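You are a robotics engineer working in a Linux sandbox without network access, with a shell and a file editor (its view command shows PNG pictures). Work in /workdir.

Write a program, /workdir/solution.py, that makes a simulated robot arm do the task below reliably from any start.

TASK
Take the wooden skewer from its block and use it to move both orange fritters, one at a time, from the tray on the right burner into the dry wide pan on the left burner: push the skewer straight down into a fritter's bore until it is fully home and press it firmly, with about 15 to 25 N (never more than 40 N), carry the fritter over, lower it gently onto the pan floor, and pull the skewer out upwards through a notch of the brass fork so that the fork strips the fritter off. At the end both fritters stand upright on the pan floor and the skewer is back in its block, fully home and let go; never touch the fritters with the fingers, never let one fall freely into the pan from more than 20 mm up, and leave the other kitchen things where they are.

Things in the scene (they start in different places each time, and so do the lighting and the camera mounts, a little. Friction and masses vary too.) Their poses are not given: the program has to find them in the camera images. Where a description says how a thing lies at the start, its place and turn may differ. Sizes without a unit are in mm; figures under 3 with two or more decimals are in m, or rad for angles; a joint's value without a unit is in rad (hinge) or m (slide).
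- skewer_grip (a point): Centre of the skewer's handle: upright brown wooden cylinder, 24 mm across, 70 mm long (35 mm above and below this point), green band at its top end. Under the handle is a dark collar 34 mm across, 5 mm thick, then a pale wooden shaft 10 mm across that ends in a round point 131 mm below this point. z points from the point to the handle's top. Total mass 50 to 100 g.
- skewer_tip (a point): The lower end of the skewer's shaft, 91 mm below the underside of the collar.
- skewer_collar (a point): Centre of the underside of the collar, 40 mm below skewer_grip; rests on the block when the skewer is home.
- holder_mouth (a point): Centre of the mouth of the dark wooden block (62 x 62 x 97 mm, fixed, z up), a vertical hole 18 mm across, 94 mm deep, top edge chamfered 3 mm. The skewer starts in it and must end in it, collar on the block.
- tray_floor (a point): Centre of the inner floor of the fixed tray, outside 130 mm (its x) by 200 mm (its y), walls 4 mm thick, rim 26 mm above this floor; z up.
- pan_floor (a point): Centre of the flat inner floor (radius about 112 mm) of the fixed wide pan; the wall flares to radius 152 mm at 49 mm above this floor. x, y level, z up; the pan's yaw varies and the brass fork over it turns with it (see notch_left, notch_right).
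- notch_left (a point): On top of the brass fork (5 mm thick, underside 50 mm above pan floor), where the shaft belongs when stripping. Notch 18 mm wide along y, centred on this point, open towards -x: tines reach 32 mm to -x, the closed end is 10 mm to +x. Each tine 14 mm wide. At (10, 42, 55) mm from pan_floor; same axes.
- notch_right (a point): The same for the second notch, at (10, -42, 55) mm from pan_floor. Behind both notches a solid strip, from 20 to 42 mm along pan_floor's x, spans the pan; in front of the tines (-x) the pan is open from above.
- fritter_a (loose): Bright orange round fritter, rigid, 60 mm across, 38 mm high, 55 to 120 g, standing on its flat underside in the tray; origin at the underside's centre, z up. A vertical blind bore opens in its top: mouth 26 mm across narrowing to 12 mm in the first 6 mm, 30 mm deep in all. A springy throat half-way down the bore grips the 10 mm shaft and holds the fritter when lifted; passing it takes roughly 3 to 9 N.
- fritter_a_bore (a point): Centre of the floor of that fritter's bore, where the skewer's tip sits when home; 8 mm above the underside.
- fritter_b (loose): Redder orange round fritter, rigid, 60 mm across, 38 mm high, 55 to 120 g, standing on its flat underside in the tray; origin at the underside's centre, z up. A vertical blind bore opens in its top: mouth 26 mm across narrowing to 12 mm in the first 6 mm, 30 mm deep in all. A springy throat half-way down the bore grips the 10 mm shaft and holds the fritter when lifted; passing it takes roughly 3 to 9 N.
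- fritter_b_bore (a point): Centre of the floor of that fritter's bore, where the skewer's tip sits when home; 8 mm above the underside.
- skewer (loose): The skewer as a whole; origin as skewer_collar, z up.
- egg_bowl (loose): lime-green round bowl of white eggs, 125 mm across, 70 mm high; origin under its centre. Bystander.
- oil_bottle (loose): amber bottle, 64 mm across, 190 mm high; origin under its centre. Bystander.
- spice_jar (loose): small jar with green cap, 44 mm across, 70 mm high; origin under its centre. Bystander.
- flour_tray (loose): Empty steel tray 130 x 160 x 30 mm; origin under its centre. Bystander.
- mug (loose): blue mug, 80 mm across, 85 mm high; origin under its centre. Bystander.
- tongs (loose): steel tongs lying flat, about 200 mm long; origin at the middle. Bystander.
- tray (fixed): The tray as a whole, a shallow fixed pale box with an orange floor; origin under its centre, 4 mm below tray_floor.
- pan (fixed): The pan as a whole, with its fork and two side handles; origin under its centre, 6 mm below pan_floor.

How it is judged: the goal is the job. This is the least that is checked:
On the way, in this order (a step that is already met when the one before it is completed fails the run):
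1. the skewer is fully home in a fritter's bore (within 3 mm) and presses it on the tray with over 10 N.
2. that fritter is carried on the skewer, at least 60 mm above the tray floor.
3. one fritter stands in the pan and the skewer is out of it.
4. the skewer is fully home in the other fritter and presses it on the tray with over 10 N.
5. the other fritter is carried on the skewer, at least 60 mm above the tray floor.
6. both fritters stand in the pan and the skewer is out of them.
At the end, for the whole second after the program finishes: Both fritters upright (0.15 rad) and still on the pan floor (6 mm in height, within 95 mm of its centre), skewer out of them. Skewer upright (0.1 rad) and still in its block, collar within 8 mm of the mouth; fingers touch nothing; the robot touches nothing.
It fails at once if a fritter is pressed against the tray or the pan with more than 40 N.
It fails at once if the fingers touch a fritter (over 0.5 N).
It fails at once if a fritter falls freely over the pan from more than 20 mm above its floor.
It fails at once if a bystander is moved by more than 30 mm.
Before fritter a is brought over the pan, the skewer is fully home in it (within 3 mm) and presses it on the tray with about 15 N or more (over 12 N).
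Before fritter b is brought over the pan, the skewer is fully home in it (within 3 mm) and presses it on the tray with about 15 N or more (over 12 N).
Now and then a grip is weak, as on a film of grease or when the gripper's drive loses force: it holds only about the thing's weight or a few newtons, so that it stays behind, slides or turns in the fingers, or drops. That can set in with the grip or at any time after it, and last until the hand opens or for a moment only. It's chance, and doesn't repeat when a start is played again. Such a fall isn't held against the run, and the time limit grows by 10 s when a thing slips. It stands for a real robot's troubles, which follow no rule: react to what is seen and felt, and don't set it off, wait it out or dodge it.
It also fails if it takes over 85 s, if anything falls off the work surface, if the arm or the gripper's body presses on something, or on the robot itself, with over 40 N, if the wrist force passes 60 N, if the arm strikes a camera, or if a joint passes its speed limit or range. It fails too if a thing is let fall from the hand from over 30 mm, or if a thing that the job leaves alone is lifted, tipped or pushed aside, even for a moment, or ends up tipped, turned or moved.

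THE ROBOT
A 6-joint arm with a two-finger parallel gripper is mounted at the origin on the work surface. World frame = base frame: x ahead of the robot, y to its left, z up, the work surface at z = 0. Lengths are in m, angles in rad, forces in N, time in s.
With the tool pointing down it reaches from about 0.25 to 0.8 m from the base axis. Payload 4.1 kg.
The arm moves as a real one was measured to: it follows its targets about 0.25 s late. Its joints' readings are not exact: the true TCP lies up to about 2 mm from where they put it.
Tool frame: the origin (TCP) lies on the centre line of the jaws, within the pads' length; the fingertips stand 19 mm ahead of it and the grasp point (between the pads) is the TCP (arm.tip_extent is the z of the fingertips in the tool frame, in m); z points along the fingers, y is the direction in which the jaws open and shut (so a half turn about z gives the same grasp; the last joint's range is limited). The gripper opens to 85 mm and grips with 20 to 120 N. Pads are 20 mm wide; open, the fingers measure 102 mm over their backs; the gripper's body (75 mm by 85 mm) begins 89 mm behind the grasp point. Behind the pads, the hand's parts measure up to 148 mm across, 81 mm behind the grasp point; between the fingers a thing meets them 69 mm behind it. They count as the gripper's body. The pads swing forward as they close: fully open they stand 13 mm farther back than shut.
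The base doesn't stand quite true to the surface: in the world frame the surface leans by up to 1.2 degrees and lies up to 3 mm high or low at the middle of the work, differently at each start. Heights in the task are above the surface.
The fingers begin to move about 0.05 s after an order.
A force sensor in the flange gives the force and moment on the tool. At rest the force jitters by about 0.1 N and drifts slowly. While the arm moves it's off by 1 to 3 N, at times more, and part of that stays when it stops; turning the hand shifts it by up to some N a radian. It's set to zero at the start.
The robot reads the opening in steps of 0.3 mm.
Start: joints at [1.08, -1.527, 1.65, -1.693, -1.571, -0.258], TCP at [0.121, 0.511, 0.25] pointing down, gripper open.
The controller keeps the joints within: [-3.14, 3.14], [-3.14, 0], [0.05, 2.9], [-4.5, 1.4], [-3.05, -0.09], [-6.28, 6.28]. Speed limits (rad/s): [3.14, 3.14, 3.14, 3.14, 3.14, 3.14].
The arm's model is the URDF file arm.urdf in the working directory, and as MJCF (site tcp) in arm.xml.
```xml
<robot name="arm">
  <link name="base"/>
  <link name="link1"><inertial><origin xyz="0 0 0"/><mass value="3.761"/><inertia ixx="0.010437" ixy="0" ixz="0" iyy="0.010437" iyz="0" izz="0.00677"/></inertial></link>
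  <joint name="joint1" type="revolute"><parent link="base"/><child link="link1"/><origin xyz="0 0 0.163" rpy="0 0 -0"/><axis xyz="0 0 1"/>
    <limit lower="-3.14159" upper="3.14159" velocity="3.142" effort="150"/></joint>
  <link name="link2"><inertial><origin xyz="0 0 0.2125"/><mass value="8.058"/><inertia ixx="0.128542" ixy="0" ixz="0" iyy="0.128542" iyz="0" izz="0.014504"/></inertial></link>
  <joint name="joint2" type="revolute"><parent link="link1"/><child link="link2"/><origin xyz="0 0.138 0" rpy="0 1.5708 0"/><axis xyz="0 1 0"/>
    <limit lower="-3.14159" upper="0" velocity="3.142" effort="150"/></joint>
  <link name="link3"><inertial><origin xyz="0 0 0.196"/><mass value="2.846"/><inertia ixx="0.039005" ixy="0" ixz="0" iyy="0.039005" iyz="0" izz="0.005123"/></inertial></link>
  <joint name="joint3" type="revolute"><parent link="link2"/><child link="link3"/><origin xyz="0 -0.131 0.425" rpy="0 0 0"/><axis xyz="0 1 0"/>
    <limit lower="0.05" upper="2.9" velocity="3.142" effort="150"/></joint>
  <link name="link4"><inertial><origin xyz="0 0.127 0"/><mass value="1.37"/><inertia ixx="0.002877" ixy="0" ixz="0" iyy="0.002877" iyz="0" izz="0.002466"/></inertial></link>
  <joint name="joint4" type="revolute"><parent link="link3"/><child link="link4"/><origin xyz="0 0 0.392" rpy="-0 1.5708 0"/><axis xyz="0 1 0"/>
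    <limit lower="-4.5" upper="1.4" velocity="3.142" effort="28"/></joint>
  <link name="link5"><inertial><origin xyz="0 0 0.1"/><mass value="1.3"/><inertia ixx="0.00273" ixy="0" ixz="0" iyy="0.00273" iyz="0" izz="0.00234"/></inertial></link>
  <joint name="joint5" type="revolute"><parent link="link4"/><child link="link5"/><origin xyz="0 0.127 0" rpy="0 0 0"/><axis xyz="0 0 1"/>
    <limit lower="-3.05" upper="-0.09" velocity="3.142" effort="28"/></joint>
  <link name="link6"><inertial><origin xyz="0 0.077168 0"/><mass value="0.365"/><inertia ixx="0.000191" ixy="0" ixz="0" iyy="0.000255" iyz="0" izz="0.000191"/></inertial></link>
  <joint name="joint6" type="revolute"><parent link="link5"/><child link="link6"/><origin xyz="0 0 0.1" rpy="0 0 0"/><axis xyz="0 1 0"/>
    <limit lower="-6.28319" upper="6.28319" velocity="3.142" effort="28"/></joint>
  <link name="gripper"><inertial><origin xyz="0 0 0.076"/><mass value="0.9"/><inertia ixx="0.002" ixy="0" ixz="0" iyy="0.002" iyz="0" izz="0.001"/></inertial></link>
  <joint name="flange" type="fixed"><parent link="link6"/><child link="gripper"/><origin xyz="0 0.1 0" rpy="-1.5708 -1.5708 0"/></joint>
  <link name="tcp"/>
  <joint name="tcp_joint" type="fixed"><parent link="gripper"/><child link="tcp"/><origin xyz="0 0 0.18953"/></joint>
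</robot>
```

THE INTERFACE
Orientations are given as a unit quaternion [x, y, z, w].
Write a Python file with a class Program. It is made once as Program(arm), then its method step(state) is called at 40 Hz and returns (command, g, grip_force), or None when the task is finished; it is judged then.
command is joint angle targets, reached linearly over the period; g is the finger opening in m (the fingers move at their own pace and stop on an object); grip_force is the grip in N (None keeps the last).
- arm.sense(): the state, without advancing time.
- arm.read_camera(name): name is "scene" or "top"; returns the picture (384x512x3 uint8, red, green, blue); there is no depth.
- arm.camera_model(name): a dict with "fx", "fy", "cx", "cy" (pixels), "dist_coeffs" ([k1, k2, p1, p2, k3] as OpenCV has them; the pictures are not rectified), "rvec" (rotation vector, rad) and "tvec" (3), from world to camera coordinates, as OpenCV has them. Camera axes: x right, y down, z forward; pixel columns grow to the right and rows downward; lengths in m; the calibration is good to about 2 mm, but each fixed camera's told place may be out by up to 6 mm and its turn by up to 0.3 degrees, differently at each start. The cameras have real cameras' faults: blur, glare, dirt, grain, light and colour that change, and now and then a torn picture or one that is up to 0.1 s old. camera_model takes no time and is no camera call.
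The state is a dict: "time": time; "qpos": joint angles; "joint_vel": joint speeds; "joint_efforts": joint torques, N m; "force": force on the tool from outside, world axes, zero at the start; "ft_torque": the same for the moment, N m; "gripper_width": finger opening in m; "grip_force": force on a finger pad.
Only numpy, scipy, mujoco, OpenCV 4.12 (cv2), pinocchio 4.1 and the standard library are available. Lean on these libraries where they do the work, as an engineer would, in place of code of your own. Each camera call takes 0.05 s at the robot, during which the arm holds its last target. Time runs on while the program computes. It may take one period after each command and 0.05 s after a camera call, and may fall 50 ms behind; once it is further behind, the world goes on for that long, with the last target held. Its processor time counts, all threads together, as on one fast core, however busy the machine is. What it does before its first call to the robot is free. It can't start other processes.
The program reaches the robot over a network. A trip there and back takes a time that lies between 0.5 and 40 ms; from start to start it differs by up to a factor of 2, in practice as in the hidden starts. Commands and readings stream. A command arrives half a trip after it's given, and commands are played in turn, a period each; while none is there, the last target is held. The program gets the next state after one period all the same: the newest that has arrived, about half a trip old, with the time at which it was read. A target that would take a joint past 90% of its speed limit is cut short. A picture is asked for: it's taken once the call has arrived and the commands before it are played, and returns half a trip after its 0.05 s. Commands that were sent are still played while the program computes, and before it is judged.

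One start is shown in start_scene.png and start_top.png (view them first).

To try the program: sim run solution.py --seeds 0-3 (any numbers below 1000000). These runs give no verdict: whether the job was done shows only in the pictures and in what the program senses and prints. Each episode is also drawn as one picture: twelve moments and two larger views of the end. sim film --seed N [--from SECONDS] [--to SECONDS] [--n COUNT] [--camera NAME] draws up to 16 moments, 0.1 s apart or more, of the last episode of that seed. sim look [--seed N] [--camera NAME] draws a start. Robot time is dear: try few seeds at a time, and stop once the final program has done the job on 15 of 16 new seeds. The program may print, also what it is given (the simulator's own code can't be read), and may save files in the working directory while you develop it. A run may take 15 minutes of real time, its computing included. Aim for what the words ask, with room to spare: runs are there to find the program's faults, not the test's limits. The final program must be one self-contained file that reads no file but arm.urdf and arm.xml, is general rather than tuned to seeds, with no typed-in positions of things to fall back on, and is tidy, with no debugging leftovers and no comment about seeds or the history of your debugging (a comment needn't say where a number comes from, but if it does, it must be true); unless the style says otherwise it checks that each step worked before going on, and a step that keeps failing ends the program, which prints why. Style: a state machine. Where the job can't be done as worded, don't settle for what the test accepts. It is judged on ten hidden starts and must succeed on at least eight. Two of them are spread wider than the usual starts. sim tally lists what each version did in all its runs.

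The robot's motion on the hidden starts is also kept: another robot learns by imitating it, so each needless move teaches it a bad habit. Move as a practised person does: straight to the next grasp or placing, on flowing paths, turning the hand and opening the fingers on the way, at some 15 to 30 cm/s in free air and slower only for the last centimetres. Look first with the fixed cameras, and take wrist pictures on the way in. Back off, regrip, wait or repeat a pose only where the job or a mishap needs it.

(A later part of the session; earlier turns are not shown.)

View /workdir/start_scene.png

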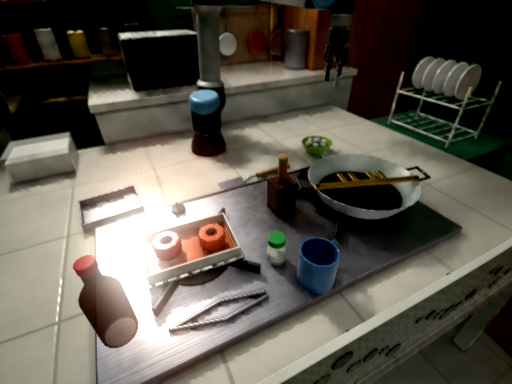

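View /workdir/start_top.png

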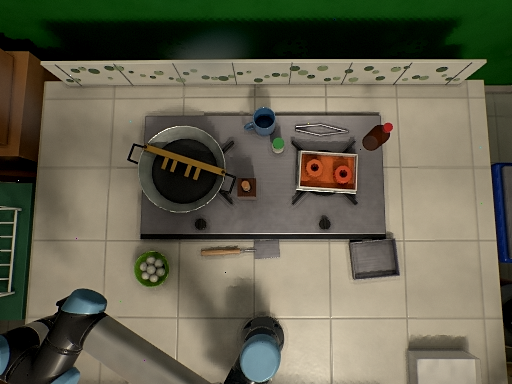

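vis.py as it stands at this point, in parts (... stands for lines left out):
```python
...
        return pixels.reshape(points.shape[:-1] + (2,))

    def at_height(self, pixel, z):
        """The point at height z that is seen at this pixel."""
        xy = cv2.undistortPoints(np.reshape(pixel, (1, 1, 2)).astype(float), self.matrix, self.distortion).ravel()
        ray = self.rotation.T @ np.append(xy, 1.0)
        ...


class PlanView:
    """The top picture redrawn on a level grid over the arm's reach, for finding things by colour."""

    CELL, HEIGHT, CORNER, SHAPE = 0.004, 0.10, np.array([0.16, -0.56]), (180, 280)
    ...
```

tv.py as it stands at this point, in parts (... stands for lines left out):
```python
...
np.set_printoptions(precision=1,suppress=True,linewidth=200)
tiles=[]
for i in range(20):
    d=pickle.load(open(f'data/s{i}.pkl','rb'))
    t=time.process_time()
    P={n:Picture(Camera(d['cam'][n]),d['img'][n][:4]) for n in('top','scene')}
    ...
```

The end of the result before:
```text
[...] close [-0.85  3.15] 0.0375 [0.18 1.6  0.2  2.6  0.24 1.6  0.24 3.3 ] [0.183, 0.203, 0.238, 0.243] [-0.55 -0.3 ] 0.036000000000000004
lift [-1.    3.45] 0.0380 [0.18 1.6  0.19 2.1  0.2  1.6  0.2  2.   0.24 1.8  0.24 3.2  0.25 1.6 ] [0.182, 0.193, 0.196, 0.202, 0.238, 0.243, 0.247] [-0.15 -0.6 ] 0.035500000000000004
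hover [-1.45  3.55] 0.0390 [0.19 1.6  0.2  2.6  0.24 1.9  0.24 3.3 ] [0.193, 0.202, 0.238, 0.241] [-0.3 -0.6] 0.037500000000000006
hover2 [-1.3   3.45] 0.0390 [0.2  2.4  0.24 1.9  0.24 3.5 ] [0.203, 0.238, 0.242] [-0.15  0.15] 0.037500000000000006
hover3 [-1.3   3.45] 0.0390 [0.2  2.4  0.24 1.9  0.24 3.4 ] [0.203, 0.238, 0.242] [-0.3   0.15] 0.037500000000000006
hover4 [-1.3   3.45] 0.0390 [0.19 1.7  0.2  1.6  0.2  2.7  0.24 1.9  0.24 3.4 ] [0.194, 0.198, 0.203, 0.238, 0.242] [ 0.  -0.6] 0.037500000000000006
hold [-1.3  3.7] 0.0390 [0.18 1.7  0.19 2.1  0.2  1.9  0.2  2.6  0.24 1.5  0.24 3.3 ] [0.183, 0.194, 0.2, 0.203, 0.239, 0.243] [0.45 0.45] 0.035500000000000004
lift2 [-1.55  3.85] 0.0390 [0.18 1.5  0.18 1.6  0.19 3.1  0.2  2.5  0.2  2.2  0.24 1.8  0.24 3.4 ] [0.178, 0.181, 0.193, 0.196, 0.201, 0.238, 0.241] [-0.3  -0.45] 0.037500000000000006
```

```bash
cd /workdir; cat > solution.py <<'E'
"""Move two fritters from the tray into the pan with a skewer.

The things are found by fitting their outlines to the edges in both fixed cameras' pictures. A Kalman
filter holds their places, the errors of the cameras' mounts and the skewer's pose in the fingers; it
is fed with those fits, with sightings of the robot's own wrist and with touches. A state machine
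(Program) does the job and checks each step by force, finger opening and a glance at the skewer.
"""
from collections import Counter, deque

import cv2
import mujoco
import numpy as np
from scipy.optimize import approx_fprime
from scipy.spatial.transform import Rotation

cv2.setNumThreads(1)

UP = np.array([0.0, 0.0, 1.0])
PERIOD = 0.025

# The things' sizes, in m. Heights on the skewer count from the underside of its collar.
HANDLE_RADIUS, HANDLE_TOP = 0.012, 0.075
COLLAR_RADIUS, COLLAR_THICKNESS = 0.017, 0.005
SHAFT_RADIUS, SHAFT_LENGTH = 0.005, 0.091
BLOCK_HALF, BLOCK_HEIGHT = 0.031, 0.097
FRITTER_RADIUS, FRITTER_HEIGHT = 0.030, 0.038
MOUTH_RADIUS, BORE_DEPTH = 0.013, 0.030
BORE_FLOOR = FRITTER_HEIGHT - BORE_DEPTH
# The pan's sizes, in the frame of its floor.
RIM_RADIUS, FORK_TOP = 0.152, 0.055
NOTCH_X, NOTCH_Y, TINE_END_X, STRIP_X = 0.010, 0.042, -0.022, (0.020, 0.042)
TINES_Y = [(c + s - 0.007, c + s + 0.007) for c in (-NOTCH_Y, NOTCH_Y) for s in (-0.016, 0.016)]
# The wrist's blue cap and silver ring: radius, and distance behind the TCP.
CAP_RADIUS, CAP_BEHIND = 0.038, 0.330
RING_RADIUS, RING_BEHIND = 0.037, (0.203, 0.243)

HAND_DOWN = np.diag([1.0, -1.0, -1.0])  # jaws along y: the scene camera looks between the fingers
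GRIP_HEIGHT = 0.036                     # of the TCP on the skewer
GRIP_FORCE, OPENING = 80.0, 0.060
PRESS_FORCE = 20.0
TRAVEL_SPEED, ACCELERATION = 0.28, 0.7
LEAD = 0.14                             # s by which targets run ahead, to take up half of the arm's lag
CLEARANCE = 0.030                       # of the load over the block and the fork
FRITTERS = ("fritter 1", "fritter 2")
MAX_TRIES = 4


class Failure(Exception):
    """The job cannot go on; the message says why."""


class SkewerLost(Exception):
    """The fingers have closed on nothing."""


def unit(v):
    return v / np.linalg.norm(v)


def rotation_by(vector):
    return cv2.Rodrigues(np.asarray(vector, float))[0]


def turn(yaw):
    return rotation_by(yaw * UP)


def at_height(point, z):
    return np.array([point[0], point[1], z])


# ---------------------------------------------------------------- outlines
# An outline is a list of strokes, each a short run of 3D points along a visible edge.

STROKE = np.linspace(0.1, 0.9, 4)[:, None]


def line(a, b, pieces=1):
    ends = np.linspace(np.asarray(a, float), np.asarray(b, float), pieces + 1)
    return [p + STROKE * (q - p) for p, q in zip(ends, ends[1:])]


def arc(centre, radius, pieces, middle=0.0, spread=np.pi):
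    ends = np.linspace(middle - spread, middle + spread, pieces + 1)
    angles = [a + STROKE * (b - a) for a, b in zip(ends, ends[1:])]
    return [centre + radius * np.hstack([np.cos(t), np.sin(t), 0 * t]) for t in angles]


def flanks(bottom, top, radius, eye, pieces):
    """The two straight sides of a cylinder."""
    side = radius * unit(np.cross(top - bottom, eye - bottom))
    return line(bottom + side, top + side, pieces) + line(bottom - side, top - side, pieces)


def bearing(eye):
    return np.arctan2(eye[1], eye[0])


# Each shape gives its outline in its own frame, as seen from the point eye in that frame.

def fritter_shape(eye):
    """Origin at the bore's mouth."""
    return arc(0 * UP, MOUTH_RADIUS, 10) + arc(0 * UP, FRITTER_RADIUS, 10)


def fork_shape(eye):
    """Origin at the centre of the pan floor."""
    z = FORK_TOP - 0.002
    strokes = line((STRIP_X[1], -0.13, z), (STRIP_X[1], 0.13, z), 8)
    for a, b in ((-0.13, -0.07), (-0.015, 0.015), (0.07, 0.13)):
        strokes += line((STRIP_X[0], a, z), (STRIP_X[0], b, z), 2)
    for sides in TINES_Y:
        strokes += line((TINE_END_X, sides[0], z), (TINE_END_X, sides[1], z))
        for y in sides:
            strokes += line((TINE_END_X, y, z), (STRIP_X[0] - 0.004, y, z), 2)
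    return strokes


def block_shape(eye):
    """Origin at the hole's mouth. The sides count only when seen from the side."""
    normals = np.array([[1.0, 0, 0], [0, 1, 0], [-1, 0, 0], [0, -1, 0]])
    facing = normals @ eye > BLOCK_HALF
    drop = BLOCK_HEIGHT * UP
    strokes = []
    for k in range(4):
        a, b = BLOCK_HALF * (normals[k] - normals[k - 1]), BLOCK_HALF * (normals[k] + normals[k - 1])
        strokes += line(a, b, 3)
        if eye[2] < np.hypot(eye[0], eye[1]):
            strokes += line(a - drop, b - drop, 2) if facing[k] else []
            strokes += line(b, b - drop, 4) if facing[k] != facing[k - 1] else []
    return strokes


def handle_shape(eye):
    """Origin at the centre of the handle's top."""
    return (arc(0 * UP, HANDLE_RADIUS, 4, bearing(-eye), np.pi / 2)
            + arc(0 * UP, HANDLE_RADIUS, 2, bearing(eye), np.pi / 2)
            + flanks(-0.06 * UP, 0 * UP, HANDLE_RADIUS, eye, 2))


def held_shape(eye, shaft):
    """What the fingers leave in sight of the skewer, with this length of shaft. Origin at the collar."""
    return (arc(HANDLE_TOP * UP, HANDLE_RADIUS, 2, bearing(-eye), 1.2)
            + arc(0 * UP, COLLAR_RADIUS, 5, bearing(eye), np.pi / 2)
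            + arc(COLLAR_THICKNESS * UP, HANDLE_RADIUS, 2, bearing(eye), 1.0)
            + flanks(-shaft * UP, -0.012 * UP, SHAFT_RADIUS, eye, 4))


def bare_shape(eye):
    across = 0.003 * unit(np.cross(UP, eye))
    return held_shape(eye, SHAFT_LENGTH - 0.005) + line(-SHAFT_LENGTH * UP - across, -SHAFT_LENGTH * UP + across)


def loaded_shape(eye):
    top = (BORE_DEPTH - SHAFT_LENGTH) * UP
    bottom = top - FRITTER_HEIGHT * UP
    return (held_shape(eye, -top[2]) + flanks(bottom, top, FRITTER_RADIUS, eye, 2)
            + arc(top, FRITTER_RADIUS, 4, bearing(-eye), np.pi / 2)
            + arc(bottom, FRITTER_RADIUS, 4, bearing(eye), np.pi / 2))


def cap_shape(eye):
    return arc(0 * UP, CAP_RADIUS, 16)


def ring_shape(eye):
    """Origin at the centre of the ring's upper edge."""
    lower = (RING_BEHIND[0] - RING_BEHIND[1]) * UP
    return (arc(0 * UP, RING_RADIUS, 6, bearing(eye), 1.1) + arc(lower, RING_RADIUS, 4, bearing(eye), 1.1)
            + flanks(lower, 0.03 * UP, RING_RADIUS, eye, 4))


# ---------------------------------------------------------------- pictures

class Camera:
    """A fixed camera's told calibration, with a correction (shift, turn) of its mount."""

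    def __init__(self, model):
        self.matrix = np.array([[model["fx"], 0, model["cx"]], [0, model["fy"], model["cy"]], [0, 0, 1]])
        self.distortion = np.asarray(model["dist_coeffs"], float)
        self.told_rotation = rotation_by(model["rvec"])
        self.told_centre = -self.told_rotation.T @ np.asarray(model["tvec"], float)
        self.correction = np.zeros(6)

    def mount(self, correction=None):
        correction = self.correction if correction is None else correction
        return self.told_centre + correction[:3], self.told_rotation @ rotation_by(correction[3:])

    def project(self, points, correction=None):
        points = np.asarray(points, float)
        centre, rotation = self.mount(correction)
        local = (points.reshape(-1, 3) - centre) @ rotation.T
        pixels = cv2.projectPoints(local, np.zeros(3), np.zeros(3), self.matrix, self.distortion)[0]
        return pixels.reshape(points.shape[:-1] + (2,))

    def point_seen(self, pixel, z):
        """The point at height z that is seen at this pixel."""
        centre, rotation = self.mount()
        xy = cv2.undistortPoints(np.reshape(pixel, (1, 1, 2)).astype(float), self.matrix, self.distortion)
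        ray = rotation.T @ np.append(xy, 1.0)
        return centre + ray * (z - centre[2]) / ray[2]

    def outline(self, shape, origin, rotation=np.eye(3)):
        """A shape's strokes in pixels."""
        eye = rotation.T @ (self.mount()[0] - origin)
        return self.project(origin + np.array(shape(eye)) @ rotation.T)


def grid(reach_u, reach_v, step):
    """Pixel shifts round zero."""
    u, v = (step * np.arange(-round(r / step), round(r / step) + 1) for r in (reach_u, reach_v))
    return np.stack(np.meshgrid(u, v), -1).reshape(-1, 2)


class Picture:
    """The mean of some frames of one camera, white-balanced, and how well outlines fit its edges."""

    def __init__(self, camera, frames, blue_edges=False):
        self.camera = camera
        image = np.mean(frames, axis=0, dtype=np.float32)
        sample = image[192::4, ::4].reshape(-1, 3)
        unclipped = sample[sample.max(axis=1) <= max(245, np.percentile(sample.max(axis=1), 20))]
        self.image = image * (128 / np.maximum(np.median(unclipped, axis=0), 20)).astype(np.float32)
        soft = cv2.GaussianBlur(cv2.sqrt(self.image + 10), (0, 0), 0.6)
        if blue_edges:
            soft = soft[..., 2] - soft[..., 0]
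        self.slopes = [cv2.Sobel(soft, cv2.CV_32F, dx, 1 - dx, ksize=1) for dx in (1, 0)]

    def fit(self, outline, shifts):
        """A mean of the colour steps across the outline's strokes, for each shift of it."""
        along = np.gradient(outline, axis=1).astype(np.float32)
        along /= np.linalg.norm(along, axis=-1, keepdims=True) + 1e-9
        where = (outline.reshape(1, -1, 2) + shifts[:, None]).astype(np.float32)
        du, dv = (cv2.remap(s, where, None, cv2.INTER_CUBIC).reshape(len(shifts), *outline.shape[:2], -1)
                  for s in self.slopes)
        step = (np.einsum("nspc,sp->nsc", du, along[..., 1]) - np.einsum("nspc,sp->nsc", dv, along[..., 0]))
        return np.sqrt(np.linalg.norm(step, axis=-1) / len(STROKE) + 0.2).mean(axis=1)

    def best(self, outlines, shifts):
        """The index of the outline that fits best, its shift to a fraction of a pixel, and its score."""
        scores = np.array([self.fit(outline, shifts) for outline in outlines])
        index, k = np.unravel_index(np.argmax(scores), scores.shape)
        fine = shifts[k] + grid(0.6, 0.6, 0.2)
        scores = self.fit(outlines[index], fine)
        return index, fine[np.argmax(scores)], scores.max()

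    def locate(self, shape, origin, shifts, rotation=np.eye(3)):
        """The pixel at which the shape's origin is seen, and the fit's score."""
        _, shift, score = self.best([self.camera.outline(shape, origin, rotation)], shifts)
        return self.camera.project(origin) + shift, score

    def redness(self, points):
        """How far red exceeds green where these points are seen."""
        where = self.camera.project(points).reshape(1, -1, 2).astype(np.float32)
        colours = cv2.remap(self.image, where, None, cv2.INTER_LINEAR)[0]
        return (colours[:, 0] - colours[:, 1]) / (colours.sum(axis=1) + 40)


class PlanView:
    """The top picture redrawn on a level grid over the arm's reach, for finding things by colour."""

    CELL, HEIGHT, CORNER, SHAPE = 0.004, 0.10, np.array([0.16, -0.56]), (180, 280)

    def __init__(self, picture):
        nodes = np.stack(np.meshgrid(*(np.arange(0, n + 1, 4) for n in self.SHAPE), indexing="ij"), -1)
        pixels = picture.camera.project(self.point(nodes)).astype(np.float32)
        rows, columns = np.indices(self.SHAPE, dtype=np.float32) / 4
        where = cv2.remap(pixels, columns, rows, cv2.INTER_LINEAR)
        self.red, green, blue = cv2.split(cv2.remap(picture.image, where, None, cv2.INTER_LINEAR))
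        total = self.red + green + blue + 40
        self.warmth = (self.red - blue) / total
        self.redness = (self.red - green) / total
        self.yellowness = (np.minimum(self.red, green) - blue) / total - 0.5 * np.abs(self.redness)
        self.points = self.point(np.moveaxis(np.indices(self.SHAPE), 0, -1))

    def point(self, cells):
        xy = self.CORNER + self.CELL * cells
        return np.concatenate([xy, np.full(xy.shape[:-1] + (1,), self.HEIGHT)], -1)

    def kernel(self, inside, reach, yaw=0.0):
        """Weights that average over a region, given as inside(x, y)."""
        n = int(reach / self.CELL) + 1
        x, y = np.mgrid[-n:n + 1, -n:n + 1] * self.CELL
        mask = inside(np.cos(yaw) * x + np.sin(yaw) * y, np.cos(yaw) * y - np.sin(yaw) * x)
        return (mask / mask.sum()).astype(np.float32)

    def ring(self, layer, inner, outer):
        inside = lambda x, y: (np.hypot(x, y) >= inner) & (np.hypot(x, y) <= outer)
        return cv2.filter2D(layer, -1, self.kernel(inside, outer))

    def peaks(self, scores, count, taken=()):
        """The best places, as (point, score), apart from each other and from the taken (point, radius)."""
        taken, found = list(taken), []
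        for _ in range(count):
            for point, radius in taken:
                scores = np.where(np.linalg.norm((self.points - point)[..., :2], axis=-1) < radius, -1, scores)
            cell = np.unravel_index(np.argmax(scores), scores.shape)
            found.append((self.points[cell], scores[cell]))
            taken = [(self.points[cell], 0.05)]
        return found

    def bores(self):
        """Two dark spots with orange all round them."""
        orange = self.red * np.clip(self.redness / 0.08, 0, 1)
        patch = lambda x, y: np.hypot(x - 0.021, y) < 0.007
        around = np.min([cv2.filter2D(orange, -1, self.kernel(patch, 0.03, yaw))
                         for yaw in np.arange(8) * np.pi / 4], axis=0)
        return self.peaks((around - self.ring(self.red, 0, 0.009)) / (around + 30), 2)

    def fork(self):
        """The point, score and yaw at which the fork's shape best matches what is yellow."""
        def brass(x, y):
            tines = np.any([(y > a) & (y < b) for a, b in TINES_Y], axis=0) & (x > TINE_END_X)
            return (x < STRIP_X[1]) & (np.abs(y) < 0.14) & (tines | (x > STRIP_X[0]))

        def beside(x, y):
            return (x > -0.035) & (x < 0.06) & (np.abs(y) < 0.12) & ~brass(x, y)

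        yellow = np.clip(self.yellowness, 0, 0.1)
        found = []
        for yaw in np.radians(np.arange(-80, 81, 4)):
            scores = cv2.filter2D(yellow, -1, self.kernel(brass, 0.15, yaw) - self.kernel(beside, 0.15, yaw))
            found.append(self.peaks(scores, 1)[0] + (yaw,))
        return max(found, key=lambda f: f[1])

    def brown_patches(self, taken):
        """Places that are browner, over the block's width, than what is round them."""
        brown = self.warmth + self.redness
        brown = np.clip(brown - cv2.blur(np.clip(brown, -0.1, 0.1), (51, 51)), 0, 0.12)
        return self.peaks(self.ring(brown, 0, 0.032) - self.ring(brown, 0.046, 0.058), 3, taken)


class Landmark:
    """A thing found in the top picture: its origin, its yaw, and the pixel where each camera sees the origin."""

    def __init__(self, shape, top, point, yaw=0.0, yaw_reach=0.0, reach=1.5):
        self.shape, self.top, self.point, self.yaw = shape, top, point, yaw
        self.pixels, self.scores = {}, {}
        self.fit_from_above(yaw_reach, reach)

    def fit_from_above(self, yaw_reach, reach=0.75):
        camera = self.top.camera
        yaws = self.yaw + np.radians(np.unique(np.linspace(-yaw_reach, yaw_reach, 13)))
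        outlines = [camera.outline(self.shape, self.point, turn(yaw)) for yaw in yaws]
        index, shift, self.scores["top"] = self.top.best(outlines, grid(reach, reach, 0.75))
        self.yaw, self.pixels["top"] = yaws[index], camera.project(self.point) + shift
        self.point = camera.point_seen(self.pixels["top"], self.point[2])

    def side_outline(self, scene, z):
        """Its outline in the scene picture, if it stands at height z on the top camera's ray."""
        return scene.camera.outline(self.shape, self.top.camera.point_seen(self.pixels["top"], z), turn(self.yaw))


def fit_from_side(marks, scene, heights, shifts):
    """Slide landmarks of one height along the top camera's rays until they fit the scene picture."""
    outlines = [np.concatenate([mark.side_outline(scene, z) for mark in marks]) for z in heights]
    index, shift, _ = scene.best(outlines, shifts)
    for mark in marks:
        mark.point = mark.top.camera.point_seen(mark.pixels["top"], heights[index])
        mark.pixels["scene"], mark.scores["scene"] = scene.locate(mark.shape, mark.point, shift + grid(1, 1, 1),
                                                                  turn(mark.yaw))


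def find_landmarks(top, scene):
    """The fritters' mouths, the pan floor, the block's mouth and the handle's top; None if one is in doubt."""
    plan = PlanView(top)
    heights, sideways = np.arange(0.05, 0.16, 0.007), grid(7, 1, 1)

    bores = plan.bores()
    fritters = [Landmark(fritter_shape, top, point) for point, _ in bores]
    fit_from_side(fritters, scene, heights, sideways)
    for fritter in fritters:
        fritter.fit_from_above(0)

    point, fork_score, yaw = plan.fork()
    pan = Landmark(fork_shape, top, point - FORK_TOP * UP, yaw, 4)
    fit_from_side([pan], scene, heights - FORK_TOP, sideways)
    pan.fit_from_above(1.5)

    taken = [(pan.point, RIM_RADIUS)] + [(fritter.point, 0.08) for fritter in fritters]
    patches = plan.brown_patches(taken)
    blocks = [Landmark(block_shape, top, point, 0, 42, 3) for point, score in patches if score > 0.6 * patches[0][1]]
    if not blocks or bores[1][1] < 0.15 or fork_score < 0.025:
        return None
    for block in blocks:
        fit_from_side([block], scene, heights, sideways)
        block.fit_from_above(6)
        block.handle = Landmark(handle_shape, top, block.point + HANDLE_TOP * UP)
        shift = block.pixels["scene"] - scene.camera.project(block.point)
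        fit_from_side([block.handle], scene, [block.handle.point[2]], shift[None])
    block = max(blocks, key=lambda b: sum(b.scores.values()) + sum(b.handle.scores.values()))

    fritters.sort(key=lambda fritter: np.linalg.norm(fritter.point - pan.point))
    return dict(zip(FRITTERS, fritters), pan=pan, block=block, handle=block.handle)


# ---------------------------------------------------------------- what is known of the scene

class Belief:
    """A Kalman filter over named vectors."""

    def __init__(self, sizes):
        ends = np.cumsum(list(sizes.values()))
        self.slots = {name: slice(end - size, end) for (name, size), end in zip(sizes.items(), ends)}
        self.mean = np.zeros(ends[-1])
        self.covariance = np.zeros((ends[-1], ends[-1]))

    def __getitem__(self, name):
        return self.mean[self.slots[name]]

    def reset(self, name, value, sigma):
        slot = self.slots[name]
        self.mean[slot] = value
        self.covariance[slot, :] = self.covariance[:, slot] = 0
        self.loosen(name, sigma)

    def loosen(self, name, sigma):
        slot = self.slots[name]
        self.covariance[slot, slot] += np.diag(np.broadcast_to(np.square(sigma), self[name].shape))

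    def observe(self, names, predict, measured, sigma, drift=0.0, gate=np.inf):
        """Fuse a measurement of predict(*named vectors), unless it is over gate deviations off.

        Its noise is sigma on each part, and the vector drift times one random number.
        """
        used = np.r_[tuple(self.slots[name] for name in names)]
        splits = np.cumsum([len(self[name]) for name in names])[:-1]
        model = lambda x: np.ravel(predict(*np.split(x, splits)))
        surprise = np.ravel(measured) - model(self.mean[used])
        jacobian = np.zeros((len(surprise), len(self.mean)))
        jacobian[:, used] = approx_fprime(self.mean[used], model, 1e-6)
        drift = np.broadcast_to(np.ravel(drift), surprise.shape)
        noise = np.diag(np.broadcast_to(np.square(sigma), surprise.shape)) + np.outer(drift, drift)
        spread = jacobian @ self.covariance @ jacobian.T + noise
        if surprise @ np.linalg.solve(spread, surprise) > gate ** 2:
            return False
        gain = np.linalg.solve(spread, jacobian @ self.covariance).T
        self.mean += gain @ surprise
        self.covariance -= gain @ spread @ gain.T
        return True


def skewer_in_hand(held, hand):
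    """The collar's place and the skewer's axes in the world.

    held is the collar's x and z in the tool frame and the skewer's tilt about the jaws' axis.
    """
    position, rotation = hand
    return position + rotation @ [held[0], 0, held[1]], rotation @ rotation_by([0, held[2], 0]) @ HAND_DOWN


def skewer_point(held, hand, height):
    collar, axes = skewer_in_hand(held, hand)
    return collar + np.multiply.outer(height, axes[:, 2])


# ---------------------------------------------------------------- motion

class Kinematics:
    def __init__(self):
        self.model = mujoco.MjModel.from_xml_path("arm.xml")
        self.data = mujoco.MjData(self.model)
        self.site = self.data.site("tcp")
        self.jacobian = np.zeros((6, 6))

    def forward(self, joints):
        self.data.qpos[:] = joints
        mujoco.mj_kinematics(self.model, self.data)
        return self.site.xpos.copy(), self.site.xmat.reshape(3, 3).copy()

    def inverse(self, position, rotation, joints):
        for _ in range(3):
            p, r = self.forward(joints)
            mujoco.mj_comPos(self.model, self.data)
            mujoco.mj_jacSite(self.model, self.data, self.jacobian[:3], self.jacobian[3:], self.site.id)
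            error = np.append(position - p, Rotation.from_matrix(rotation @ r.T).as_rotvec())
            joints = joints + np.linalg.solve(self.jacobian, error)
        return joints


def timed_path(start, legs, start_speed, end_speed, rounding):
    """Points one period apart along legs (end point, speed limit), with the corners rounded."""
    corners, limits = [start], []
    for point, speed in legs:
        if np.linalg.norm(point - corners[-1]) > 2e-4:
            corners.append(point)
            limits.append(speed)
    if not limits:
        return np.array([start])
    lengths = np.linalg.norm(np.diff(corners, axis=0), axis=1)
    directions = np.diff(corners, axis=0) / lengths[:, None]
    room = lengths / 2
    room[0], room[-1] = 0.95 * lengths[0], 0.95 * lengths[-1]
    cuts = np.r_[0, np.minimum(rounding, np.minimum(room[:-1], room[1:])), 0]
    points, caps = [start[None]], [[start_speed]]
    t = np.linspace(0, 1, 21)[1:, None]
    for i, (corner, direction) in enumerate(zip(corners[1:], directions)):
        entry = corner - cuts[i + 1] * direction
        count = 3 + int(lengths[i] / 0.002)
        points.append(np.linspace(points[-1][-1], entry, count + 1)[1:])
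        caps.append(np.full(count, limits[i]))
        if i + 1 < len(limits):
            leave = corner + cuts[i + 1] * directions[i + 1]
            points.append((1 - t) ** 2 * entry + 2 * t * (1 - t) * corner + t ** 2 * leave)
            bend = np.linalg.norm(directions[i + 1] - direction) + 1e-6
            caps.append(np.minimum(np.repeat(limits[i:i + 2], 10), np.sqrt(1.5 * ACCELERATION * cuts[i + 1] / bend)))
    points, speeds = np.concatenate(points), np.concatenate(caps)
    steps = np.linalg.norm(np.diff(points, axis=0), axis=1) + 1e-9
    gained = 2 * ACCELERATION * np.r_[0, np.cumsum(steps)]
    speeds[-1] = min(speeds[-1], end_speed)
    squares = np.minimum.accumulate(speeds ** 2 - gained) + gained
    squares = np.minimum.accumulate((squares + gained)[::-1])[::-1] - gained
    speeds = np.sqrt(np.maximum(squares, 1e-6))
    times = np.r_[0, np.cumsum(2 * steps / (speeds[1:] + speeds[:-1]))]
    ticks = np.linspace(0, times[-1], max(1, round(times[-1] / PERIOD)) + 1)[1:]
    return np.column_stack([np.interp(ticks, times, axis) for axis in points.T])


class Hand:
    """The hand's readings and its moves. A move is a generator that yields once in each period."""

    def __init__(self, state):
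        self.kinematics = Kinematics()
        self.joints = np.array(state["qpos"])
        self.target, self.target_rotation = self.kinematics.forward(self.joints)
        self.velocity = np.zeros(3)
        self.opening = state["gripper_width"]
        self.holding = False
        self.history = deque(maxlen=40)
        self.zero = np.zeros(3)
        self.read(state)

    def read(self, state):
        self.state = state
        self.pose = self.kinematics.forward(state["qpos"])
        self.history.append(state)

    def command(self):
        self.joints = self.kinematics.inverse(self.target + LEAD * self.velocity, self.target_rotation, self.joints)
        return self.joints, self.opening, GRIP_FORCE

    def pose_at(self, time):
        times = [s["time"] for s in self.history]
        angles = np.array([s["qpos"] for s in self.history])
        return self.kinematics.forward([np.interp(time, times, angle) for angle in angles.T])

    def tare(self):
        self.zero = np.mean([s["force"] for s in list(self.history)[-6:]], axis=0)

    @property
    def force(self):
        return np.mean([s["force"] for s in list(self.history)[-2:]], axis=0) - self.zero

    def advance(self, point):
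        self.velocity += 0.6 * ((point - self.target) / PERIOD - self.velocity)
        self.target = point
        yield
        if self.holding and self.state["gripper_width"] < HANDLE_RADIUS:
            self.holding = False
            raise SkewerLost

    def halt(self):
        """Stop where the hand is now."""
        self.target, self.velocity = self.pose[0].copy(), np.zeros(3)

    def stay(self, seconds):
        for _ in range(round(seconds / PERIOD)):
            yield from self.advance(self.target)

    def move(self, legs, end_speed=0.0, rounding=0.05, rotation=None, limit=15.0, until=None):
        """Follow the legs (TCP point, speed). Stops and returns False if the force passes the limit.

        until is (a test, what to do once when it holds), for a glance on the way.
        """
        heading = legs[0][0] - self.target
        speed = max(0.0, self.velocity @ heading / (np.linalg.norm(heading) + 1e-9))
        points = timed_path(self.target, legs, speed, end_speed, rounding)
        first = self.target_rotation
        swing = Rotation.from_matrix((first if rotation is None else rotation) @ first.T).as_rotvec()
        for point, share in zip(points, np.linspace(0, 1, len(points) + 1)[1:]):
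            self.target_rotation = rotation_by(swing * np.sin(min(1, 1.25 * share) * np.pi / 2) ** 2) @ first
            yield from self.advance(point)
            if np.linalg.norm(self.force) > limit:
                self.halt()
                return False
            if until and until[0]():
                if not until[1]():
                    self.halt()
                    return False
                until = None
        return True

    def touch(self, reach):
        """Creep down until something is felt. False if nothing is, within reach."""
        floor = self.target[2] - reach
        while self.force[2] < 2.5:
            if self.target[2] < floor:
                return False
            yield from self.advance(self.target - 0.006 * PERIOD * UP)
        self.halt()
        return True

    def press(self, reach):
        """Push down with the pressing force for a moment. False if it is not met within reach."""
        floor, firm = self.target[2] - reach, 0.0
        while firm < 0.25:
            if self.target[2] < floor:
                return False
            lacking = PRESS_FORCE - self.force[2]
            firm = firm + PERIOD if lacking < 2.5 else 0.0
            yield from self.advance(self.target - 0.0003 * lacking * PERIOD * UP)
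        return True

    def close(self):
        """Close the fingers; True if they then hold something as thick as the handle."""
        for _ in range(50):
            self.opening = max(0.0, self.opening - (0.15 if self.opening > 0.032 else 0.07) * PERIOD)
            yield from self.advance(self.target)
            if self.state["grip_force"] > 0.8 * GRIP_FORCE:
                break
        self.opening = 0.0
        self.holding = abs(self.state["gripper_width"] - 2 * HANDLE_RADIUS) < 0.005
        return self.holding

    def open(self):
        self.holding, self.opening = False, OPENING
        for _ in range(30):
            yield from self.advance(self.target)
            if self.state["gripper_width"] > 0.04:
                break


# ---------------------------------------------------------------- the job

class Program:
    """The state machine. Each state is a generator method that returns the next state."""

    def __init__(self, arm):
        self.arm = arm
        self.cameras = {name: Camera(arm.camera_model(name)) for name in ("top", "scene")}
        self.belief = Belief(dict.fromkeys(self.cameras, 6)
                             | dict.fromkeys(FRITTERS + ("pan", "block", "handle", "tip", "held"), 3))
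        for name, camera in self.cameras.items():
            self.belief.reset(name, 0, [0.0035] * 3 + [0.0025] * 3)
            camera.correction = self.belief[name]  # a view, so it follows the filter
        self.hand = None
        self.pan_axes = None
        self.served = 0          # fritters in the pan
        self.loaded = False      # a fritter is on the skewer
        self.slipped = False     # the skewer has moved in the fingers since they closed
        self.support = "block"   # where the skewer last stood: "block", "tray" or "pan"
        self.tries = Counter()
        self.machine = self.run()

    def step(self, state):
        self.hand = self.hand or Hand(state)
        self.hand.read(state)
        return self.hand.command() if next(self.machine, "end") != "end" else None

    def run(self):
        state = self.survey
        try:
            while state:
                try:
                    state = yield from state()
                except SkewerLost:
                    state = self.again(self.find_skewer, "the skewer slipped out of the fingers")
            print("Done: both fritters are in the pan and the skewer is in its block.")
        except Failure as failure:
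            print(f"Stopped: {failure}.")
            self.hand.halt()
            yield

    def again(self, state, trouble):
        """Go to a state to mend a trouble, unless that trouble keeps coming back."""
        self.tries[trouble, self.served] += 1
        if self.tries[trouble, self.served] >= MAX_TRIES:
            raise Failure(f"{trouble}, {MAX_TRIES} times over")
        print(f"{self.hand.state['time']:.1f} s: {trouble}.")
        return state

    # ---- places

    @property
    def fritter(self):
        return FRITTERS[self.served]

    def in_pan(self, x, height):
        """A point in line with the notch that is used for the present fritter."""
        return self.belief["pan"] + self.pan_axes @ [x, NOTCH_Y * (1 - 2 * self.served), height]

    def seat(self):
        """Where the tip is when the skewer stands on its last support."""
        if self.support == "block":
            return self.belief["block"] - SHAFT_LENGTH * UP
        if self.support == "tray":
            return self.belief[self.fritter] - BORE_DEPTH * UP
        return self.in_pan(NOTCH_X, BORE_FLOOR)

    def travel_height(self):
        """Of the tip."""
        highest = max(self.belief["block"][2], self.belief["pan"][2] + FORK_TOP)
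        return highest + CLEARANCE + BORE_FLOOR * self.loaded

    def tip(self):
        return skewer_point(self.belief["held"], self.hand.pose, -SHAFT_LENGTH)

    def move_tip(self, legs, **options):
        """Move the tip along the legs, with the hand turned against any marked tilt of the skewer."""
        held = self.belief["held"]
        rotation = HAND_DOWN @ rotation_by([0, -held[2] * (abs(held[2]) > 0.05), 0])
        offset = skewer_point(held, (np.zeros(3), rotation), -SHAFT_LENGTH)
        return self.hand.move([(point - offset, speed) for point, speed in legs], rotation=rotation, **options)

    def planned_tip(self):
        return skewer_point(self.belief["held"], (self.hand.target, self.hand.target_rotation), -SHAFT_LENGTH)

    # ---- looking and feeling

    def snap(self, name, count=1, **options):
        """A picture and the time at which it was taken."""
        frames = [self.arm.read_camera(name) for _ in range(count)]
        self.hand.read(self.arm.sense())
        return Picture(self.cameras[name], frames, **options), self.hand.state["time"] - 0.05

    def sight_wrist(self, name):
        """Correct a camera's mount from where it sees the wrist."""
        shape, behind = (cap_shape, CAP_BEHIND) if name == "top" else (ring_shape, RING_BEHIND[1])
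        camera = self.cameras[name]
        for _ in range(2):
            picture, time = self.snap(name, blue_edges=name == "top")
            point, earlier = (p - behind * r[:, 2] for p, r in map(self.hand.pose_at, (time, time - 0.04)))
            pixel, score = picture.locate(shape, point, grid(7, 7, 1))
            drift = camera.project(point) - camera.project(earlier)
            self.debug("wrist", name=name, picture=picture, time=time, point=point, pixel=pixel, score=score, drift=drift)
            if score > 1.0 and self.belief.observe([name], lambda c: camera.project(point, c), pixel, 0.5, drift, 4):
                return

    def debug(self, *a, **k):
        pass

    def sight_skewer(self):
        """Update the skewer's pose in the fingers from a glance. False if it has slipped."""
        camera, shape = self.cameras["scene"], loaded_shape if self.loaded else bare_shape
        heights = np.array([0, -SHAFT_LENGTH])
        picture, time = self.snap("scene")
        pose = self.hand.pose_at(time)
        held = self.belief["held"].copy()
        poses = [held + [0, 0, tilt] for tilt in np.linspace(-0.06, 0.06, 7)]
        outlines = [camera.outline(shape, *skewer_in_hand(p, pose)) for p in poses]
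        index, shift, score = picture.best(outlines, grid(3, 3, 1))
        pixels = camera.project(skewer_point(poses[index], pose, heights)) + shift
        drift = camera.project(skewer_point(poses[index], self.hand.pose_at(time - 0.04), heights)) + shift - pixels
        before = camera.project(skewer_point(held, pose, heights))
        ok = self.belief.observe(["scene", "held"], lambda c, h: camera.project(skewer_point(h, pose, heights), c),
                                 pixels, 0.7, drift, 4)
        self.debug("skewer", picture=picture, time=time, pose=pose, held=held, loaded=self.loaded, score=score, ok=ok, surprise=pixels - before, drift=drift, outline=outlines[index] + shift, correction=camera.correction.copy())
        return True

    def felt_height(self, name, height):
        """The tip now rests this far above the named point. False if that is not where it should be."""
        pose = self.hand.pose
        self.debug("felt", name=name, error=self.tip()[2] - self.belief[name][2] - height)
        return self.belief.observe([name, "held"], lambda p, h: skewer_point(h, pose, -SHAFT_LENGTH)[2] - p[2],
                                   height, 0.0012, gate=3.5)

    # ---- states

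    def survey(self):
        """Find the things in both cameras' pictures."""
        marks = find_landmarks(self.snap("top", 3)[0], self.snap("scene", 3)[0])
        yield
        if marks is None:
            return self.again(self.survey, "the fritters, the fork and the block were not all found")
        belief = self.belief
        for name, mark in marks.items():
            belief.reset(name, mark.point, 0.05)
        belief.observe(FRITTERS, lambda a, b: (a - b)[2], 0, 0.001)
        belief.observe(["handle", "block"], np.subtract, HANDLE_TOP * UP, [0.002, 0.002, 0.0003])
        for name, mark in marks.items():
            for view, sigma in (("top", 0.3), ("scene", 0.5)):
                belief.observe([name, view], self.cameras[view].project, mark.pixels[view], sigma)
        belief.reset("tip", belief["handle"], 0.5)
        belief.observe(["handle", "tip"], np.subtract, (HANDLE_TOP + SHAFT_LENGTH) * UP, [0.002, 0.002, 0.0001])
        self.pan_axes = turn(marks["pan"].yaw)
        return self.reach_skewer

    def grip_point(self):
        return self.belief["handle"] - (HANDLE_TOP - GRIP_HEIGHT) * unit(self.belief["handle"] - self.belief["tip"])

    def reach_skewer(self):
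        """Bring the open hand over the handle, and check both cameras against the wrist."""
        hand, grip = self.hand, self.grip_point()
        hand.opening = OPENING
        legs = [(grip + 0.105 * UP, TRAVEL_SPEED), (grip + 0.04 * UP, 0.15)]
        if not (yield from hand.move(legs, end_speed=0.04, rotation=HAND_DOWN, rounding=0.055)):
            raise Failure("the hand met something on its way to the skewer")
        self.sight_wrist("top")
        self.sight_wrist("scene")
        return self.grasp

    def grasp(self):
        """Close on the handle of the standing skewer."""
        hand, belief = self.hand, self.belief
        hand.tare()
        if not (yield from hand.move([(self.grip_point(), 0.1)], rotation=HAND_DOWN, limit=10)):
            return self.again(self.find_skewer, "the fingers ran into something beside the handle")
        if not (yield from hand.close()):
            return self.again(self.find_skewer, "the fingers did not get hold of the handle")
        pose = hand.pose
        ends = np.array([HANDLE_TOP, -SHAFT_LENGTH])
        belief.reset("held", [0, GRIP_HEIGHT, 0], [0.02, 0.02, 0.2])
        belief.observe(["held", "handle", "tip"],
                       lambda h, top, tip: ((skewer_point(h, pose, ends) - [top, tip]) @ pose[1])[:, [0, 2]],
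                       np.zeros(4), 0.001)
        self.slipped = False
        return {"block": self.leave, "tray": self.press, "pan": self.strip}[self.support]

    def leave(self):
        """Lift the bare skewer clear and take it over the next bore, or over the block."""
        last = self.served == len(FRITTERS)
        mouth = self.belief["block" if last else self.fritter]
        height = max(self.travel_height(), mouth[2] + 0.055) + 0.015
        start = self.planned_tip()
        self.hand.tare()
        legs = [(at_height(start, height), 0.2), (at_height(mouth, height), TRAVEL_SPEED), (mouth + 0.025 * UP, 0.12)]
        clear = (lambda: self.tip()[2] > height - 0.05, self.sight_skewer)
        if not (yield from self.move_tip(legs, end_speed=0.04, rounding=0.035, until=clear)):
            raise Failure("leave")
        self.sight_skewer()
        return self.stow if last else self.spear

    def spear(self):
        """Run the tip down the bore."""
        mouth = self.belief[self.fritter]
        yield from self.move_tip([(mouth + 0.008 * UP, 0.05), (mouth + 0.003 * UP, 0.022)], end_speed=0.022, rounding=0.002)
        self.hand.tare()
        if not (yield from self.move_tip([(mouth - 0.008 * UP, 0.022)], end_speed=0.022, limit=8)):
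            raise Failure("missed bore")
        self.support = "tray"
        yield from self.move_tip([(mouth - (BORE_DEPTH - 0.003) * UP, 0.022)], end_speed=0.006, limit=14)
        return self.press

    def press(self):
        """Press the skewer home."""
        if not (yield from self.hand.press(0.025)):
            raise Failure("no press")
        if not self.felt_height(self.fritter, -BORE_DEPTH):
            raise Failure("depth")
        self.loaded = True
        return self.carry

    def carry(self):
        """Take the fritter over to the open side of the pan."""
        height = self.travel_height() + 0.015
        gate = self.in_pan(TINE_END_X - FRITTER_RADIUS - 0.010, FORK_TOP + BORE_FLOOR)
        legs = [(at_height(self.planned_tip(), height), 0.2), (at_height(gate, height), TRAVEL_SPEED), (gate, 0.12)]
        clear = (lambda: self.tip()[2] > height - 0.05, self.sight_skewer)
        if not (yield from self.move_tip(legs, end_speed=0.06, rounding=0.04, until=clear, limit=30)):
            raise Failure("carry")
        self.sight_skewer()
        return self.set_down

    def set_down(self):
        """Lower the fritter, slide it under the fork just off the floor, and stand it there."""
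        hand, skim = self.hand, BORE_FLOOR + 0.0055
        front = TINE_END_X - FRITTER_RADIUS - 0.010
        hand.tare()
        legs = [(self.in_pan(front, skim + 0.012), 0.09), (self.in_pan(front, skim), 0.035),
                (self.in_pan(TINE_END_X - 0.010, skim), 0.07), (self.in_pan(TINE_END_X + 0.005, skim), 0.035),
                (self.in_pan(NOTCH_X - 0.001, skim - 0.002), 0.06)]
        if not (yield from self.move_tip(legs, rounding=0.008, limit=8)):
            raise Failure("slide")
        hand.tare()
        if not (yield from hand.touch(0.02)):
            raise Failure("no floor")
        self.support = "pan"
        self.felt_height("pan", BORE_FLOOR)
        return self.strip

    def strip(self):
        """Pull the skewer up through the notch."""
        start = self.planned_tip()
        if not (yield from self.move_tip([(start + 0.009 * UP, 0.05), (start + 0.035 * UP, 0.04)], end_speed=0.04, limit=25)):
            raise Failure("strip")
        self.loaded = False
        self.served += 1
        return self.leave

    def stow(self):
        """Put the skewer into the block and let go."""
        hand, mouth = self.hand, self.belief["block"]
        hand.tare()
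        legs = [(mouth + 0.008 * UP, 0.05), (mouth - 0.008 * UP, 0.025), (mouth - (SHAFT_LENGTH - 0.012) * UP, 0.12),
                (mouth - (SHAFT_LENGTH - 0.003) * UP, 0.03)]
        if not (yield from self.move_tip(legs, end_speed=0.006, rounding=0.002, limit=8)):
            raise Failure("stow")
        self.support = "block"
        hand.tare()
        if not (yield from hand.touch(0.02)):
            raise Failure("no block")
        self.felt_height("block", -SHAFT_LENGTH)
        yield from hand.open()
        yield from hand.move([(hand.target + 0.09 * UP, 0.2)], limit=30)
        yield from hand.stay(0.1)
        self.sight_wrist("top")
        self.sight_wrist("scene")
        return None

    def find_skewer(self):
        raise Failure("lost")
        yield
E
cat > devtail.py <<'E'

import pickle as _pk, time as _tm, inspect as _in
_Base = Program
class _Arm:
    def __init__(s, arm, o): s.a, s.o = arm, o
    def __getattr__(s, n): return getattr(s.a, n)
    def read_camera(s, n):
        im = s.a.read_camera(n); st = s.a.sense()
        s.o.frames.append(dict(name=n, img=im, time=st['time'], state=s.o.where())); return im
class Program(_Base):
    def __init__(s, arm):
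        s.frames, s.log, s.ev = [], [], []
        super().__init__(_Arm(arm, s))
    def where(s):
        f = s.machine.gi_frame
        st = f.f_locals.get('state') if f else None
        return getattr(st, '__name__', '-')
    def debug(s, kind, **k):
        k.pop('picture', None); k['frame'] = len(s.frames) - 1; k['kind'] = kind; k['state'] = s.where(); s.ev.append(k)
    def inject(s, st, out): return out
    def step(s, st):
        out = super().step(st)
        if out is not None: out = s.inject(st, out)
        s.log.append(dict(st, where=s.where(), target=s.hand.target.copy(), tcp=s.hand.pose[0], zero=s.hand.zero, opening=s.hand.opening, mean=s.belief.mean.copy()))
        if out is None or st['time'] > 84 and not hasattr(s, 'saved'):
            s.saved = 1
            n = '/workdir/data/r_%f.pkl' % _tm.time()
            _pk.dump(dict(log=s.log, frames=s.frames, ev=s.ev, slots=s.belief.slots, pan=s.pan_axes, cam={n: s.arm.camera_model(n) for n in s.cameras}), open(n, 'wb'))
        return out
E
cat > go.sh <<'E'
#!/bin/bash
# usage: go.sh first last [injection file]
cat solution.py devtail.py $3 > dev.py
for s in $(seq $1 $2); do rm -f data/r_*; sim run dev.py --seeds $s | grep -v '^1 run'; mv data/r_* data/run$s.pkl 2>/dev/null; done
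E
chmod +x go.sh
cat > tv.py <<'E'
import pickle,sys,time
from solution import *
np.set_printoptions(precision=1,suppress=True,linewidth=200)
for i in range(20):
    d=pickle.load(open(f'data/s{i}.pkl','rb'))
    t=time.process_time()
    P={n:Picture(Camera(d['cam'][n]),d['img'][n][:3]) for n in('top','scene')}
    m=find_landmarks(P['top'],P['scene']);t=time.process_time()-t
    print(i,'%.2f'%t,*[l.point*1e3 for l in m.values()],np.array([(l.pixels['scene']-P['scene'].camera.project(l.point))[0] for l in m.values()]),[(int(p[0]*1e3),int(p[1]*1e3),int(s*1e3)) for p,s in PlanView(P['top']).brown_patches([(m['pan'].point,.152)]+[(m[f].point,.08) for f in FRITTERS])])
E
python tv.py
```

```text
0 1.20 [ 551.5 -189.3   78. ] [ 535.2 -276.8   78. ] [578.8 257.5  44. ] [554.3 -28.  106. ] [553.7 -27.4 181. ] [-3.3 -3.6 -1.2 -2.8 -2.6] [(552, -28, 118), (724, -360, 95), (760, -396, 75)]
1 1.05 [ 554.6 -183.1   92. ] [ 606.9 -268.9   92. ] [592.1 212.4  65. ] [513.  -29.7 127. ] [512.4 -29.7 202. ] [-2.2 -2.5 -1.6 -1.6 -2. ] [(516, -28, 118), (704, -384, 95), (740, -420, 77)]
2 0.98 [ 585.  -181.4   85. ] [ 553.8 -269.2   85. ] [633.6 182.6  58. ] [585.2 -50.  120. ] [585.2 -50.  195. ] [-0.2 -0.1 -1.8 -1.1 -0.7] [(584, -48, 109), (696, -388, 94), (732, -424, 73)]
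3 0.96 [ 556.8 -204.4   85. ] [ 520.2 -289.2   85. ] [555.6 208.9  51. ] [487.5 -45.9 113. ] [485.7 -44.8 188. ] [1.6 1.8 0.8 1.  0.8] [(488, -48, 118), (692, -392, 95), (724, -432, 73)]
4 0.92 [ 572.1 -201.2   92. ] [ 546.7 -285.1   92. ] [602.7 222.7  58. ] [461.6 -32.6 127. ] [458.6 -32.6 202. ] [ 0.2 -0.2  0.8 -0.2  0.6] [(463, -32, 119), (688, -388, 95), (724, -424, 67)]
5 1.00 [ 559.2 -205.4   78. ] [ 514.3 -281.4   78. ] [597.4 237.1  58. ] [562.8 -59.1 113. ] [561.1 -59.  188. ] [-0.5 -1.   0.4  0.  -0.4] [(560, -60, 118), (680, -384, 96), (716, -420, 74)]
6 0.96 [ 602.6 -191.2   85. ] [ 574.3 -271.7   85. ] [581.1 215.4  51. ] [452.9 -34.5 120. ] [450.6 -34.6 195. ] [0.7 1.6 1.  1.  1.4] [(451, -32, 117), (684, -388, 97), (720, -424, 71)]
7 1.00 [ 534.  -181.7   85. ] [ 549.6 -274.2   85. ] [585.2 241.1  58. ] [431.5 -27.5 113. ] [433.2 -29.2 188. ] [1.2 1.2 1.8 1.2 1.2] [(432, -28, 118), (688, -388, 95), (724, -424, 76)]
8 0.95 [ 598.5 -196.9   78. ] [ 569.3 -291.9   78. ] [572.9 248.2  44. ] [490.   26.7 106. ] [488.9  25.6 181. ] [2.  2.  0.4 1.2 2. ] [(488, 27, 119), (688, -392, 94), (720, -432, 79)]
9 0.95 [ 544.  -175.9   92. ] [ 598.3 -249.7   92. ] [608.8 215.6  58. ] [493.2  16.8 120. ] [493.2  17.5 195. ] [-1.6 -1.8 -2.2 -2.2 -2.4] [(492, 16, 118), (724, -376, 94), (760, -412, 76)]
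10 0.92 [ 545.1 -213.    85. ] [ 576.9 -295.9   85. ] [608.2 208.1  58. ] [485.8 -26.  120. ] [484.  -26.1 195. ] [1.8 1.6 2.  1.2 1.8] [(484, -24, 119), (688, -392, 97), (724, -428, 60)]
11 0.90 [ 561.3 -187.1   78. ] [ 508.3 -265.3   78. ] [550.9 225.4  44. ] [576.7  -3.4 106. ] [574.3  -2.7 181. ] [-1.  -0.6 -0.6 -0.8 -0.2] [(576, -4, 106), (700, -408, 93), (664, -372, 52)]
12 0.95 [ 571.6 -206.7   85. ] [ 518.2 -291.7   85. ] [566.9 252.2  44. ] [485.  -11.2 113. ] [482.6 -11.8 188. ] [-0.8 -0.5 -1.6 -0.6 -0.4] [(484, -12, 117), (696, -384, 92), (728, -424, 73)]
13 0.93 [ 553.8 -162.3   92. ] [ 503.4 -252.8   92. ] [607.  244.6  58. ] [450.   -2.4 113. ] [451.3  -1.8 188. ] [-1.2 -1.2 -1.8 -1.3 -2.1] [(451, -4, 118), (688, -388, 95), (724, -424, 69)]
14 0.92 [ 546.3 -188.4   85. ] [ 582.8 -274.7   85. ] [596.9 224.1  51. ] [574.9 -54.  113. ] [578.  -54.6 188. ] [-1.  -1.2 -1.2 -1.  -1.8] [(708, -408, 96), (576, -52, 90), (320, 151, 49)]
15 0.91 [ 574.8 -196.4   78. ] [ 563.3 -294.2   78. ] [591.3 242.5  51. ] [445.4  17.3 113. ] [445.4  15.  188. ] [-1.7 -1.9 -1.2 -1.  -1. ] [(444, 16, 119), (740, -400, 87), (320, 171, 48)]
16 0.92 [ 556.4 -219.2   85. ] [ 564.1 -313.7   85. ] [583.4 218.2  44. ] [461.4  -9.  113. ] [460.3  -8.3 188. ] [4.6 5.  3.  3.2 3.4] [(459, -8, 119), (696, -400, 95), (732, -436, 71)]
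17 0.95 [ 544.1 -195.5   71. ] [ 559.1 -289.2   71. ] [594.9 213.5  51. ] [418.3  51.1 113. ] [417.7  49.4 188. ] [-1.4 -2.   0.6 -0.2 -0.4] [(420, 51, 119), (680, -384, 96), (712, -424, 74)]
18 0.91 [ 584.5 -191.1   85. ] [ 608.1 -275.    85. ] [574.1 238.6  51. ] [618.5   4.1 120. ] [614.2   3.4 195. ] [ 0.1 -0.1  0.2 -0.   1.6] [(616, 4, 116), (688, -388, 94), (724, -424, 68)]
19 0.92 [ 541.9 -166.3   92. ] [ 550.  -267.7   92. ] [575.7 249.6  58. ] [511.3 -22.2 120. ] [510.7 -23.3 195. ] [-2.8 -3.  -2.2 -2.8 -2.4] [(512, -20, 119), (696, -380, 95), (732, -416, 63)]
```

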